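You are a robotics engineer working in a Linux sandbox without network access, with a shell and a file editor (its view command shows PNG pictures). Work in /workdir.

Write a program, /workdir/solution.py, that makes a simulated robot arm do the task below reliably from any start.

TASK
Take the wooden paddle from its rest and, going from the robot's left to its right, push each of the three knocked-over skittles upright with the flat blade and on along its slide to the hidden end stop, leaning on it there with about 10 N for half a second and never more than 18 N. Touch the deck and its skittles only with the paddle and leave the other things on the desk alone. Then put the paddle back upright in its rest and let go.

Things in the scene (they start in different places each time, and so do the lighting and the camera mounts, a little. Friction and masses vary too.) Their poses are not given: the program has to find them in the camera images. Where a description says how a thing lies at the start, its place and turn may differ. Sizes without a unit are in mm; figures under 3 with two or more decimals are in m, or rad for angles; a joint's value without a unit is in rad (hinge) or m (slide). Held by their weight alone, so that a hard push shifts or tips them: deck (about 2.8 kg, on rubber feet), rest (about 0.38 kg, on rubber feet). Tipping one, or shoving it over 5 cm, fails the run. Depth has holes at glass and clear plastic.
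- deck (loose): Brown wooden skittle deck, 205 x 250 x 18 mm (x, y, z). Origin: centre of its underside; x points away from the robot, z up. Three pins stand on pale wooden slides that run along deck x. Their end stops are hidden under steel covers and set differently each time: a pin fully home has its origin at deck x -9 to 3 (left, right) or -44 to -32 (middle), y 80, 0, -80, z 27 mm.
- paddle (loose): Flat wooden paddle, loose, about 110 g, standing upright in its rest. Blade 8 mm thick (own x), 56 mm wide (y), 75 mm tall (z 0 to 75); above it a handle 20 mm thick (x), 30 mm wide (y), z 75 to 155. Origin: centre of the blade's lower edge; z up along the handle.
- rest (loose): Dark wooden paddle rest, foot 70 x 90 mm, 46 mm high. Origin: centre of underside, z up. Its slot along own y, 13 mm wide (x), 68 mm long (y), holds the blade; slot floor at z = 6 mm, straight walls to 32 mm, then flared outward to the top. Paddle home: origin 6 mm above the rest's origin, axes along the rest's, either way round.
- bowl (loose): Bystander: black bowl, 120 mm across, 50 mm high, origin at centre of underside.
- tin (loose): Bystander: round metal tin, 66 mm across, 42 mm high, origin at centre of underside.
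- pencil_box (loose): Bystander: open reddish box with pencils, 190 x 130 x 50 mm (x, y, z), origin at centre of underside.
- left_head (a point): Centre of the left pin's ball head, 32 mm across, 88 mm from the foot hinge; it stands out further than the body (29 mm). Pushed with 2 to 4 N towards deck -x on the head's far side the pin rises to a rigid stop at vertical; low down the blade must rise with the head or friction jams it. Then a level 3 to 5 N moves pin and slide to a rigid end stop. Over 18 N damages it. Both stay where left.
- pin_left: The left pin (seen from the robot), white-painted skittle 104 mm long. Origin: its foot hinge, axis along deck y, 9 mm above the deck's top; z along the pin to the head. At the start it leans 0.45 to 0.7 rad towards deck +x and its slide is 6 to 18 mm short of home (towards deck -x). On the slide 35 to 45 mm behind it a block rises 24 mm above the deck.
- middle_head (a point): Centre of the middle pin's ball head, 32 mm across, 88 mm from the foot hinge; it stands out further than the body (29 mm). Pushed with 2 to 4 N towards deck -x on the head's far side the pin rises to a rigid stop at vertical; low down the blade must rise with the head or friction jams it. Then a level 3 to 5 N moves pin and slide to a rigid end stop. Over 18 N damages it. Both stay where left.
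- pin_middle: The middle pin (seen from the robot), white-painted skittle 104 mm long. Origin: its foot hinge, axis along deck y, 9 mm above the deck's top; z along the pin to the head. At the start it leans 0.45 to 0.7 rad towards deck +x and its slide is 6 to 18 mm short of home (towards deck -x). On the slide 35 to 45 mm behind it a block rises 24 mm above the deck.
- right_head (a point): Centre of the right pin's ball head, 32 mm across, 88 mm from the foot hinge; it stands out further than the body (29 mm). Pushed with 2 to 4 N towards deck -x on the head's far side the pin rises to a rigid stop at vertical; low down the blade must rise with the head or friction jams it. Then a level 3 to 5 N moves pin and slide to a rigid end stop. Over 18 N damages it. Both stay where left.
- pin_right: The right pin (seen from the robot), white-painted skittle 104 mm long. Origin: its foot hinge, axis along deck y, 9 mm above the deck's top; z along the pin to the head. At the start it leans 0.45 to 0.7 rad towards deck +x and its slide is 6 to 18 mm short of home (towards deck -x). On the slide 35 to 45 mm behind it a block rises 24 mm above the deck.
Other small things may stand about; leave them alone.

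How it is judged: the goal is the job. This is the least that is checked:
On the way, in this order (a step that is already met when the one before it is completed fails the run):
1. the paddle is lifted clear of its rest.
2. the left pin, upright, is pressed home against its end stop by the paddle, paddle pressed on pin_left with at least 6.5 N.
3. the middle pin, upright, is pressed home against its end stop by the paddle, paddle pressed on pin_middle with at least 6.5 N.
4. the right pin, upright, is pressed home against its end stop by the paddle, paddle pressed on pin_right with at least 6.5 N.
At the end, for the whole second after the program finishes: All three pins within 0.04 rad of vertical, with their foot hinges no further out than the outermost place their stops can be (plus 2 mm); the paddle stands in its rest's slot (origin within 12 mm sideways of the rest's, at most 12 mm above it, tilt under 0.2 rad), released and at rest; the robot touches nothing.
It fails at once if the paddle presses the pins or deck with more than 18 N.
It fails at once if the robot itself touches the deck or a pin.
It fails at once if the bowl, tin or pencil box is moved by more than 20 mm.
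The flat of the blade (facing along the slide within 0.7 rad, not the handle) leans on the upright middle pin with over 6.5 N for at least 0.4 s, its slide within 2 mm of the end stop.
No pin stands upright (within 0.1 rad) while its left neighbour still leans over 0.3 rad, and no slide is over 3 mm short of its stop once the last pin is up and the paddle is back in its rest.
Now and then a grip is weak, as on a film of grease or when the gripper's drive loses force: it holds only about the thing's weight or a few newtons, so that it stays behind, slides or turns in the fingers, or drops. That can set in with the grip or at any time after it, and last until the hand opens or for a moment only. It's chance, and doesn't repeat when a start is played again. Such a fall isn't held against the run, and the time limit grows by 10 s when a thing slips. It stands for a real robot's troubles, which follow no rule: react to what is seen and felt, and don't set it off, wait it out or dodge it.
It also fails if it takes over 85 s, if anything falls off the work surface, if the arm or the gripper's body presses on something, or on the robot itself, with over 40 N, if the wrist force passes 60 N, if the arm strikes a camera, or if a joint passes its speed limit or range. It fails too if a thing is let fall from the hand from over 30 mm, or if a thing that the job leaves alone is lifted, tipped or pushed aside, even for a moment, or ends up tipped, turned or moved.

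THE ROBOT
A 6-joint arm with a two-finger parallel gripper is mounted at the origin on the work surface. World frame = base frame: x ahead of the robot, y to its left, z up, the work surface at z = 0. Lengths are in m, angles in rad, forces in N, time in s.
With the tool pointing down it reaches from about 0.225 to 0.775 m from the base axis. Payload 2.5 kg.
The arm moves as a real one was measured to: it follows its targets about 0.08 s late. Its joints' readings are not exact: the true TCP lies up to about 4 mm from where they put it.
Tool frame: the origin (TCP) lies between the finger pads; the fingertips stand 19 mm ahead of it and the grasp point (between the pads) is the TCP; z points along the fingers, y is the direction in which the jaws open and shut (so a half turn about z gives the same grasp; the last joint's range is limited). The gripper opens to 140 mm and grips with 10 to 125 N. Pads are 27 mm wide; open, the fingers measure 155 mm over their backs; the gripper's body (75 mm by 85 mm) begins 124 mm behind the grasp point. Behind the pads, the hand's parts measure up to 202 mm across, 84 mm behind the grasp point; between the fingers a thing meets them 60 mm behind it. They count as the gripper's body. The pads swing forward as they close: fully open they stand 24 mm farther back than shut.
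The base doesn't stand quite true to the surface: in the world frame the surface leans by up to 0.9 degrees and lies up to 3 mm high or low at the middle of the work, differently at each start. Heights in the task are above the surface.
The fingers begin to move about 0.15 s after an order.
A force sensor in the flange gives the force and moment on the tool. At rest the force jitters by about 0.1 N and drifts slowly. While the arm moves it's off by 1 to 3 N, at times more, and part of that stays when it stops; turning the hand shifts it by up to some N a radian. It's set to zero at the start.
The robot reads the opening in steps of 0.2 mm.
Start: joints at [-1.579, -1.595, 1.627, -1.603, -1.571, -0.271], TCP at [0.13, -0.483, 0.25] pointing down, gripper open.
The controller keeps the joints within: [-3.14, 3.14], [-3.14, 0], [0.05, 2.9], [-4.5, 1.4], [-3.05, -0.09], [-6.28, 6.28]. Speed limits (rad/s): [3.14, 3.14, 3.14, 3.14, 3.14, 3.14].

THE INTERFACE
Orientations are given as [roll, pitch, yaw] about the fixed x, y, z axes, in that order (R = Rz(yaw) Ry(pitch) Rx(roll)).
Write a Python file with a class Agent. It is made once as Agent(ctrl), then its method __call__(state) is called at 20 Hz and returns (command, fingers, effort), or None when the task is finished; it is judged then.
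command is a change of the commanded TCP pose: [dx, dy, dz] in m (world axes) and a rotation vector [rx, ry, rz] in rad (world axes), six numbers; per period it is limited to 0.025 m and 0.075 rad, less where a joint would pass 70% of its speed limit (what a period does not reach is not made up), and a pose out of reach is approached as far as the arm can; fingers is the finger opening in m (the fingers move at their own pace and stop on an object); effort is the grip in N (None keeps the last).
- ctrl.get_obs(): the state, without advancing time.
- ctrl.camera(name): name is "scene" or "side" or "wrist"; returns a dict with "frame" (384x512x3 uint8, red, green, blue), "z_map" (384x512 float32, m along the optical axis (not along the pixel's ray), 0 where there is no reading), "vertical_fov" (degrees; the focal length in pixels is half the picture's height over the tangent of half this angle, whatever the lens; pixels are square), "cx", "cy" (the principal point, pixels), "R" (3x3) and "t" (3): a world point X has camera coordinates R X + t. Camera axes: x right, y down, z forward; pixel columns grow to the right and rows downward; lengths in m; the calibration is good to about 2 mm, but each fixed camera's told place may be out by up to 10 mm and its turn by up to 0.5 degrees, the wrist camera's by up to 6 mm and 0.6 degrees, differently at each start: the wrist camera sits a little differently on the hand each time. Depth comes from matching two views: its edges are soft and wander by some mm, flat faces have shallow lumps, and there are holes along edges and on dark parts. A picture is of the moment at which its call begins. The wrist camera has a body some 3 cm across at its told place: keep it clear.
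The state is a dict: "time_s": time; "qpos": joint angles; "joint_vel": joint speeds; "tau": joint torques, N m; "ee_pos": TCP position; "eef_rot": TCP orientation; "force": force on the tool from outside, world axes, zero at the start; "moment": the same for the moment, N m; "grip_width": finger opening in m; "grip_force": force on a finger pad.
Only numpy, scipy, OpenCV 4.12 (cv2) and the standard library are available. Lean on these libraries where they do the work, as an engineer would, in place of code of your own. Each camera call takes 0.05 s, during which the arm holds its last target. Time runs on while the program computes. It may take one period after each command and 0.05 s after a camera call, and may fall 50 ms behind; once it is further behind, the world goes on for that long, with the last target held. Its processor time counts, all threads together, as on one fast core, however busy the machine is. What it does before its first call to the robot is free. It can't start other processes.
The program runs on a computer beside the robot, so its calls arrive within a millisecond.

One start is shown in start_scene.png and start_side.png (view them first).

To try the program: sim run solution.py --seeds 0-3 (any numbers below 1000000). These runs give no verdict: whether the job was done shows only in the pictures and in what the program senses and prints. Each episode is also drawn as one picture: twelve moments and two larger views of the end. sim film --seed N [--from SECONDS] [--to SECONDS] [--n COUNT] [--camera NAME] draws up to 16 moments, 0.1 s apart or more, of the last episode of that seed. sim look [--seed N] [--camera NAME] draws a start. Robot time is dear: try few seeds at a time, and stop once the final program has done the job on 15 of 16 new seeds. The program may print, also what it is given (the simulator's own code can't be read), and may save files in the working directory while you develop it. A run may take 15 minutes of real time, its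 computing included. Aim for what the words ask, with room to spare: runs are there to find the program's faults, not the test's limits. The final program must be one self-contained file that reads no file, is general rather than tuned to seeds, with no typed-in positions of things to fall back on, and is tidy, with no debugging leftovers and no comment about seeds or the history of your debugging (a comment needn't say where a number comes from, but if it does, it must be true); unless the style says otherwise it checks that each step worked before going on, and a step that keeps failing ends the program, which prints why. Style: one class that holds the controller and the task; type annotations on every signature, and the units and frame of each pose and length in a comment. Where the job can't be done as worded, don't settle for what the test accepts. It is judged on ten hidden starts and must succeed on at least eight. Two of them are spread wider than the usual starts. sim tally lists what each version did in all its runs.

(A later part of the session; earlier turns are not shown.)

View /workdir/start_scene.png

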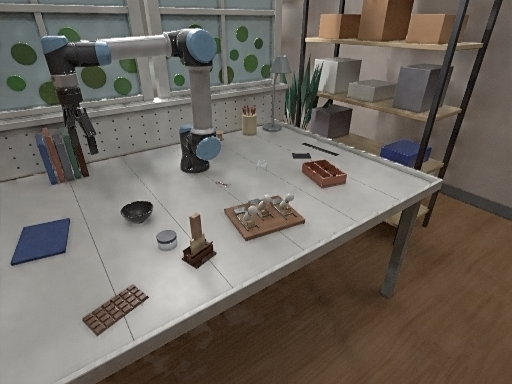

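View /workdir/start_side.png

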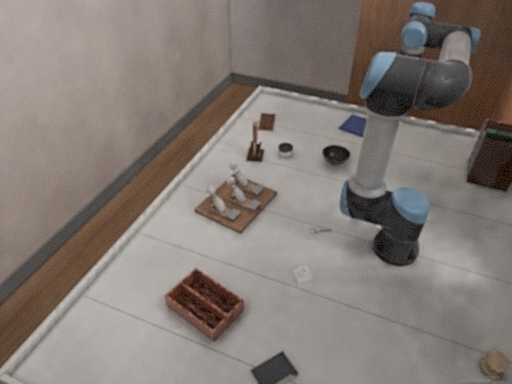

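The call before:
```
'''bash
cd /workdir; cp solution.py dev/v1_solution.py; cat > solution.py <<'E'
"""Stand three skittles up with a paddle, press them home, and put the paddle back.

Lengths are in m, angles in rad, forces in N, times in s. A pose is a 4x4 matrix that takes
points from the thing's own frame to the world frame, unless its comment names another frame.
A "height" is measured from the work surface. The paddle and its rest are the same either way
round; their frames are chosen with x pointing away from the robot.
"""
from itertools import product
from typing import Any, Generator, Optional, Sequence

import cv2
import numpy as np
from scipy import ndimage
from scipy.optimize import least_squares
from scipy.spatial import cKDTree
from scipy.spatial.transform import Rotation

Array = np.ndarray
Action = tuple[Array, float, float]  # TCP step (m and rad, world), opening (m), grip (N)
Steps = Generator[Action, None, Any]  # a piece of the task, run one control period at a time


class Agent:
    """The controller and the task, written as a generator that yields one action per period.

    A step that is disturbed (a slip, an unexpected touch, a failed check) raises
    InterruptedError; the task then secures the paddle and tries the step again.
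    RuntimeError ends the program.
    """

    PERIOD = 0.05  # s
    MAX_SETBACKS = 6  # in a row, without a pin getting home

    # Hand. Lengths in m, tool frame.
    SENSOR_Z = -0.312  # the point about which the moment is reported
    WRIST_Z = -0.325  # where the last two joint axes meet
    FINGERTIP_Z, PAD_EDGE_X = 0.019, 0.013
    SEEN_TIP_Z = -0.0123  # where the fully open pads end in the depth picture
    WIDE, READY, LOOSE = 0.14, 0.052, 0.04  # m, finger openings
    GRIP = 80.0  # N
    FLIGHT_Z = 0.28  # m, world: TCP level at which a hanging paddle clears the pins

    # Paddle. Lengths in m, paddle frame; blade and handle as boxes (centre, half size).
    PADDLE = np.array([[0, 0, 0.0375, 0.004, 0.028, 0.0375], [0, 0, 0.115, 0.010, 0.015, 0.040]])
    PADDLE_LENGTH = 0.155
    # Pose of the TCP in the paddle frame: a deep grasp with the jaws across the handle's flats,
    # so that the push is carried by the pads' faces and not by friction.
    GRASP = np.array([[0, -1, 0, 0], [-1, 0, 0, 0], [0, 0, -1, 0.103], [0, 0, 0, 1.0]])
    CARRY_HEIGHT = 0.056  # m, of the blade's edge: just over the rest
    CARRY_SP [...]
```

```text
seed 6: ran (47.75 s)
  peaks (forces smoothed over 0.04 s; joint_speed as a share of its limit): {'wrist_N': 10.06, 'joint_speed': 0.34}
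  printed:
    [  6.5 s]    grip [-0.   0.1  0.5] [-0.002 -0.     0.   ] n=4382 w=0.0193 f=78 h=6.5
    [  8.1 s]    grip [-0.   0.   0.5] [-0.002  0.     0.   ] n=4224 w=0.0193 f=78 h=76.0
    [  8.1 s] paddle lifted clear of its rest
    [ 19.1 s] left pin leant on with 9.9 N; head at deck x -3.4 mm
    [ 28.1 s] middle pin leant on with 9.9 N; head at deck x -35.0 mm
    [ 38.0 s] right pin leant on with 9.9 N; head at deck x -0.9 mm
    [ 40.1 s]    grip [0.  0.  0.4] [-0.002 -0.     0.   ] n=4216 w=0.0191 f=79 h=55.9
    [ 44.4 s]    grip [-0.  -1.2  0.5] [-0.012  0.    -0.   ] n=4347 w=0.0191 f=79 h=6.7
    [ 46.4 s] done; the paddle is back, tilted 0.03 rad
    key 322631
seed 7: ran (52.94 s, 0.09 s of it while the program computed)
  peaks (forces smoothed over 0.04 s; joint_speed as a share of its limit): {'wrist_N': 10.3, 'joint_speed': 0.42}
  printed:
    [  7.4 s]    grip [ 0.  -0.8 -0.1] [0.014 0.    0.   ] n=4145 w=0.0191 f=78 h=5.9
    [  9.1 s]    grip [ 0.  -0.4 -0.1] [ 0.017 -0.    -0.   ] n=4041 w=0.0191 f=78 h=76.0
    [  9.1 s] paddle lifted clear of its rest
    [ 22.6 s] left pin leant on with 9.9 N; head at deck x -2.5 mm
    [ 31.4 s] middle pin leant on with 9.9 N; head at deck x -35.6 mm
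    [ 40.5 s] right pin leant on with 9.9 N; head at deck x 0.9 mm
    [ 45.0 s]    grip [-0.  -0.4 -0.1] [ 0.017 -0.    -0.   ] n=4014 w=0.0191 f=79 h=56.0
    [ 49.5 s]    grip [ 0.  -0.9 -0. ] [ 0.013 -0.     0.   ] n=4129 w=0.0191 f=80 h=6.5
    [ 51.6 s] done; the paddle is back, tilted 0.02 rad
    key 319116
seed 8: ran (48.46 s, 0.06 s of it while the program computed)
  peaks (forces smoothed over 0.04 s; joint_speed as a share of its limit): {'wrist_N': 8.78, 'joint_speed': 0.37}
  printed:
    [  7.2 s]    grip [-0.   1.2  0.2] [-0.007 -0.    -0.   ] n=4316 w=0.0193 f=78 h=6.0
    [  7.4 s] the grip has lost its force; recovering
    [  7.5 s]    grip [ 0.   1.1 -0.1] [-0.007  0.     0.   ] n=4246 w=0.0200 f=2 h=6.3
    [  7.6 s]    grip [ 0.   1.8 -0.2] [-0.003  0.    -0.   ] n=4179 w=0.0200 f=2 h=6.2
    [  8.8 s]    grip [0.  2.2 2.9] [-0.012  0.     0.   ] n=4402 w=0.0200 f=2 h=5.8
    [ 10.2 s] paddle gripped afresh
    [ 10.2 s]    grip [-0.   0.8  0.1] [-0.005 -0.    -0.   ] n=4132 w=0.0193 f=78 h=5.9
    [ 11.8 s]    grip [0.  0.8 0.2] [-0.006  0.     0.   ] n=4120 w=0.0193 f=78 h=75.8
    [ 11.8 s] paddle lifted clear of its rest
    [ 32.1 s] no end stop felt behind the left pin; recovering
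    [ 32.2 s]    grip [-0.   1.1  0.2] [-0.003  0.     0.   ] n=4085 w=0.0191 f=79 h=69.5
    [ 32.2 s]    leg raised to 0.064 at [0.011 0.08 ]
    [ 35.1 s] no end stop felt behind the left pin; recovering
    [ 35.1 s]    grip [-0.   1.   0.2] [-0.003  0.    -0.   ] n=4084 w=0.0191 f=79 h=69.5
    [ 35.1 s]    leg raised to 0.064 at [0.011 0.08 ]
    [ 38.0 s] no end stop felt behind the left pin; recovering
    [ 38.1 s]    grip [0.  1.1 0.2] [-0.002  0.    -0.   ] n=4110 w=0.0191 f=79 h=69.5
    [ 38.1 s]    leg raised to 0.064 at [0.011 0.08 ]
    [ 41.0 s] no end stop felt behind the left pin; recovering
    [ 41.0 s]    grip [-0.   1.1  0.1] [-0.002 -0.    -0.   ] n=4090 w=0.0191 f=79 h=69.4
    [ 41.0 s]    leg raised to 0.064 at [0.012 0.08 ]
    [ 44.1 s] no end stop felt behind the left pin; recovering
    [ 44.1 s]    grip [0.  0.8 0.2] [-0.005  0.     0.   ] n=4091 w=0.0191 f=79 h=69.6
    [ 44.1 s]    leg raised to 0.064 at [0.012 0.08 ]
    [ 47.2 s] giving up: no end stop felt behind the left pin (7 setbacks in a row)
    key 296351
seed 9: ran (52.96 s, 0.16 s of it while the program computed)
  peaks (forces smoothed over 0.04 s; joint_speed as a share of its limit): {'wrist_N': 9.24, 'joint_speed': 0.39}
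  printed:
    [  7.4 s]    grip [-0.   0.5  0.7] [-0.01 -0.   -0.  ] n=4286 w=0.0193 f=78 h=6.6
    [  7.7 s] the grip has lost its force; recovering
    [  7.8 s]    grip [-0.   0.3  0.9] [-0.011 -0.     0.   ] n=4264 w=0.0196 f=39 h=9.6
    [  8.0 s]    grip [0.  0.3 0.8] [-0.01 -0.   -0.  ] n=4229 w=0.0196 f=39 h=9.6
    [  9.1 s]    grip [-0.   0.8  0.8] [-0.007 -0.     0.   ] n=4300 w=0.0196 f=39 h=7.0
    [ 10.5 s] paddle gripped afresh
    [ 10.5 s]    grip [-0.   0.3  0.8] [-0.009 -0.    -0.   ] n=4267 w=0.0193 f=78 h=6.6
    [ 12.1 s]    grip [0.  0.1 0.8] [-0.011 -0.     0.   ] n=4118 w=0.0193 f=78 h=75.9
    [ 12.1 s] paddle lifted clear of its rest
    [ 12.1 s]    leg raised to 0.059 at [ 0.092 -0.145]
    [ 35.5 s] no end stop felt behind the left pin; recovering
    [ 35.5 s]    grip [0.  0.3 0.7] [-0.008 -0.    -0.   ] n=4140 w=0.0191 f=79 h=71.1
    [ 35.5 s]    leg raised to 0.064 at [0.012 0.08 ]
    [ 38.7 s] no end stop felt behind the left pin; recovering
    [ 38.7 s]    grip [0.  0.3 0.8] [-0.008 -0.     0.   ] n=4081 w=0.0191 f=79 h=71.2
    [ 38.7 s]    leg raised to 0.064 at [0.012 0.08 ]
    [ 41.9 s] no end stop felt behind the left pin; recovering
    [ 42.0 s]    grip [-0.   0.3  0.8] [-0.008  0.     0.   ] n=4157 w=0.0191 f=79 h=71.1
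    [ 42.0 s]    leg raised to 0.064 at [0.012 0.08 ]
    [ 45.2 s] no end stop felt behind the left pin; recovering
    [ 45.2 s]    grip [0.  0.3 0.7] [-0.008  0.    -0.   ] n=4093 w=0.0191 f=79 h=71.0
    [ 45.2 s]    leg raised to 0.064 at [0.012 0.08 ]
    [ 48.4 s] no end stop felt behind the left pin; recovering
    [ 48.5 s]    grip [0.  0.2 0.8] [-0.011 -0.     0.   ] n=4167 w=0.0191 f=79 h=71.3
    [ 48.5 s]    leg raised to 0.064 at [0.012 0.08 ]
    [ 51.7 s] giving up: no end stop felt behind the left pin (7 setbacks in a row)
    key 334581
seed 6 drawn, picture: /workdir/pics/film_22_6.png
seed 7 drawn, picture: /workdir/pics/film_22_7.png
seed 8 drawn, picture: /workdir/pics/film_22_8.png
seed 9 drawn, picture: /workdir/pics/film_22_9.png
4 run

real	3m48.817s
user	0m0.063s
sys	0m0.017s
```

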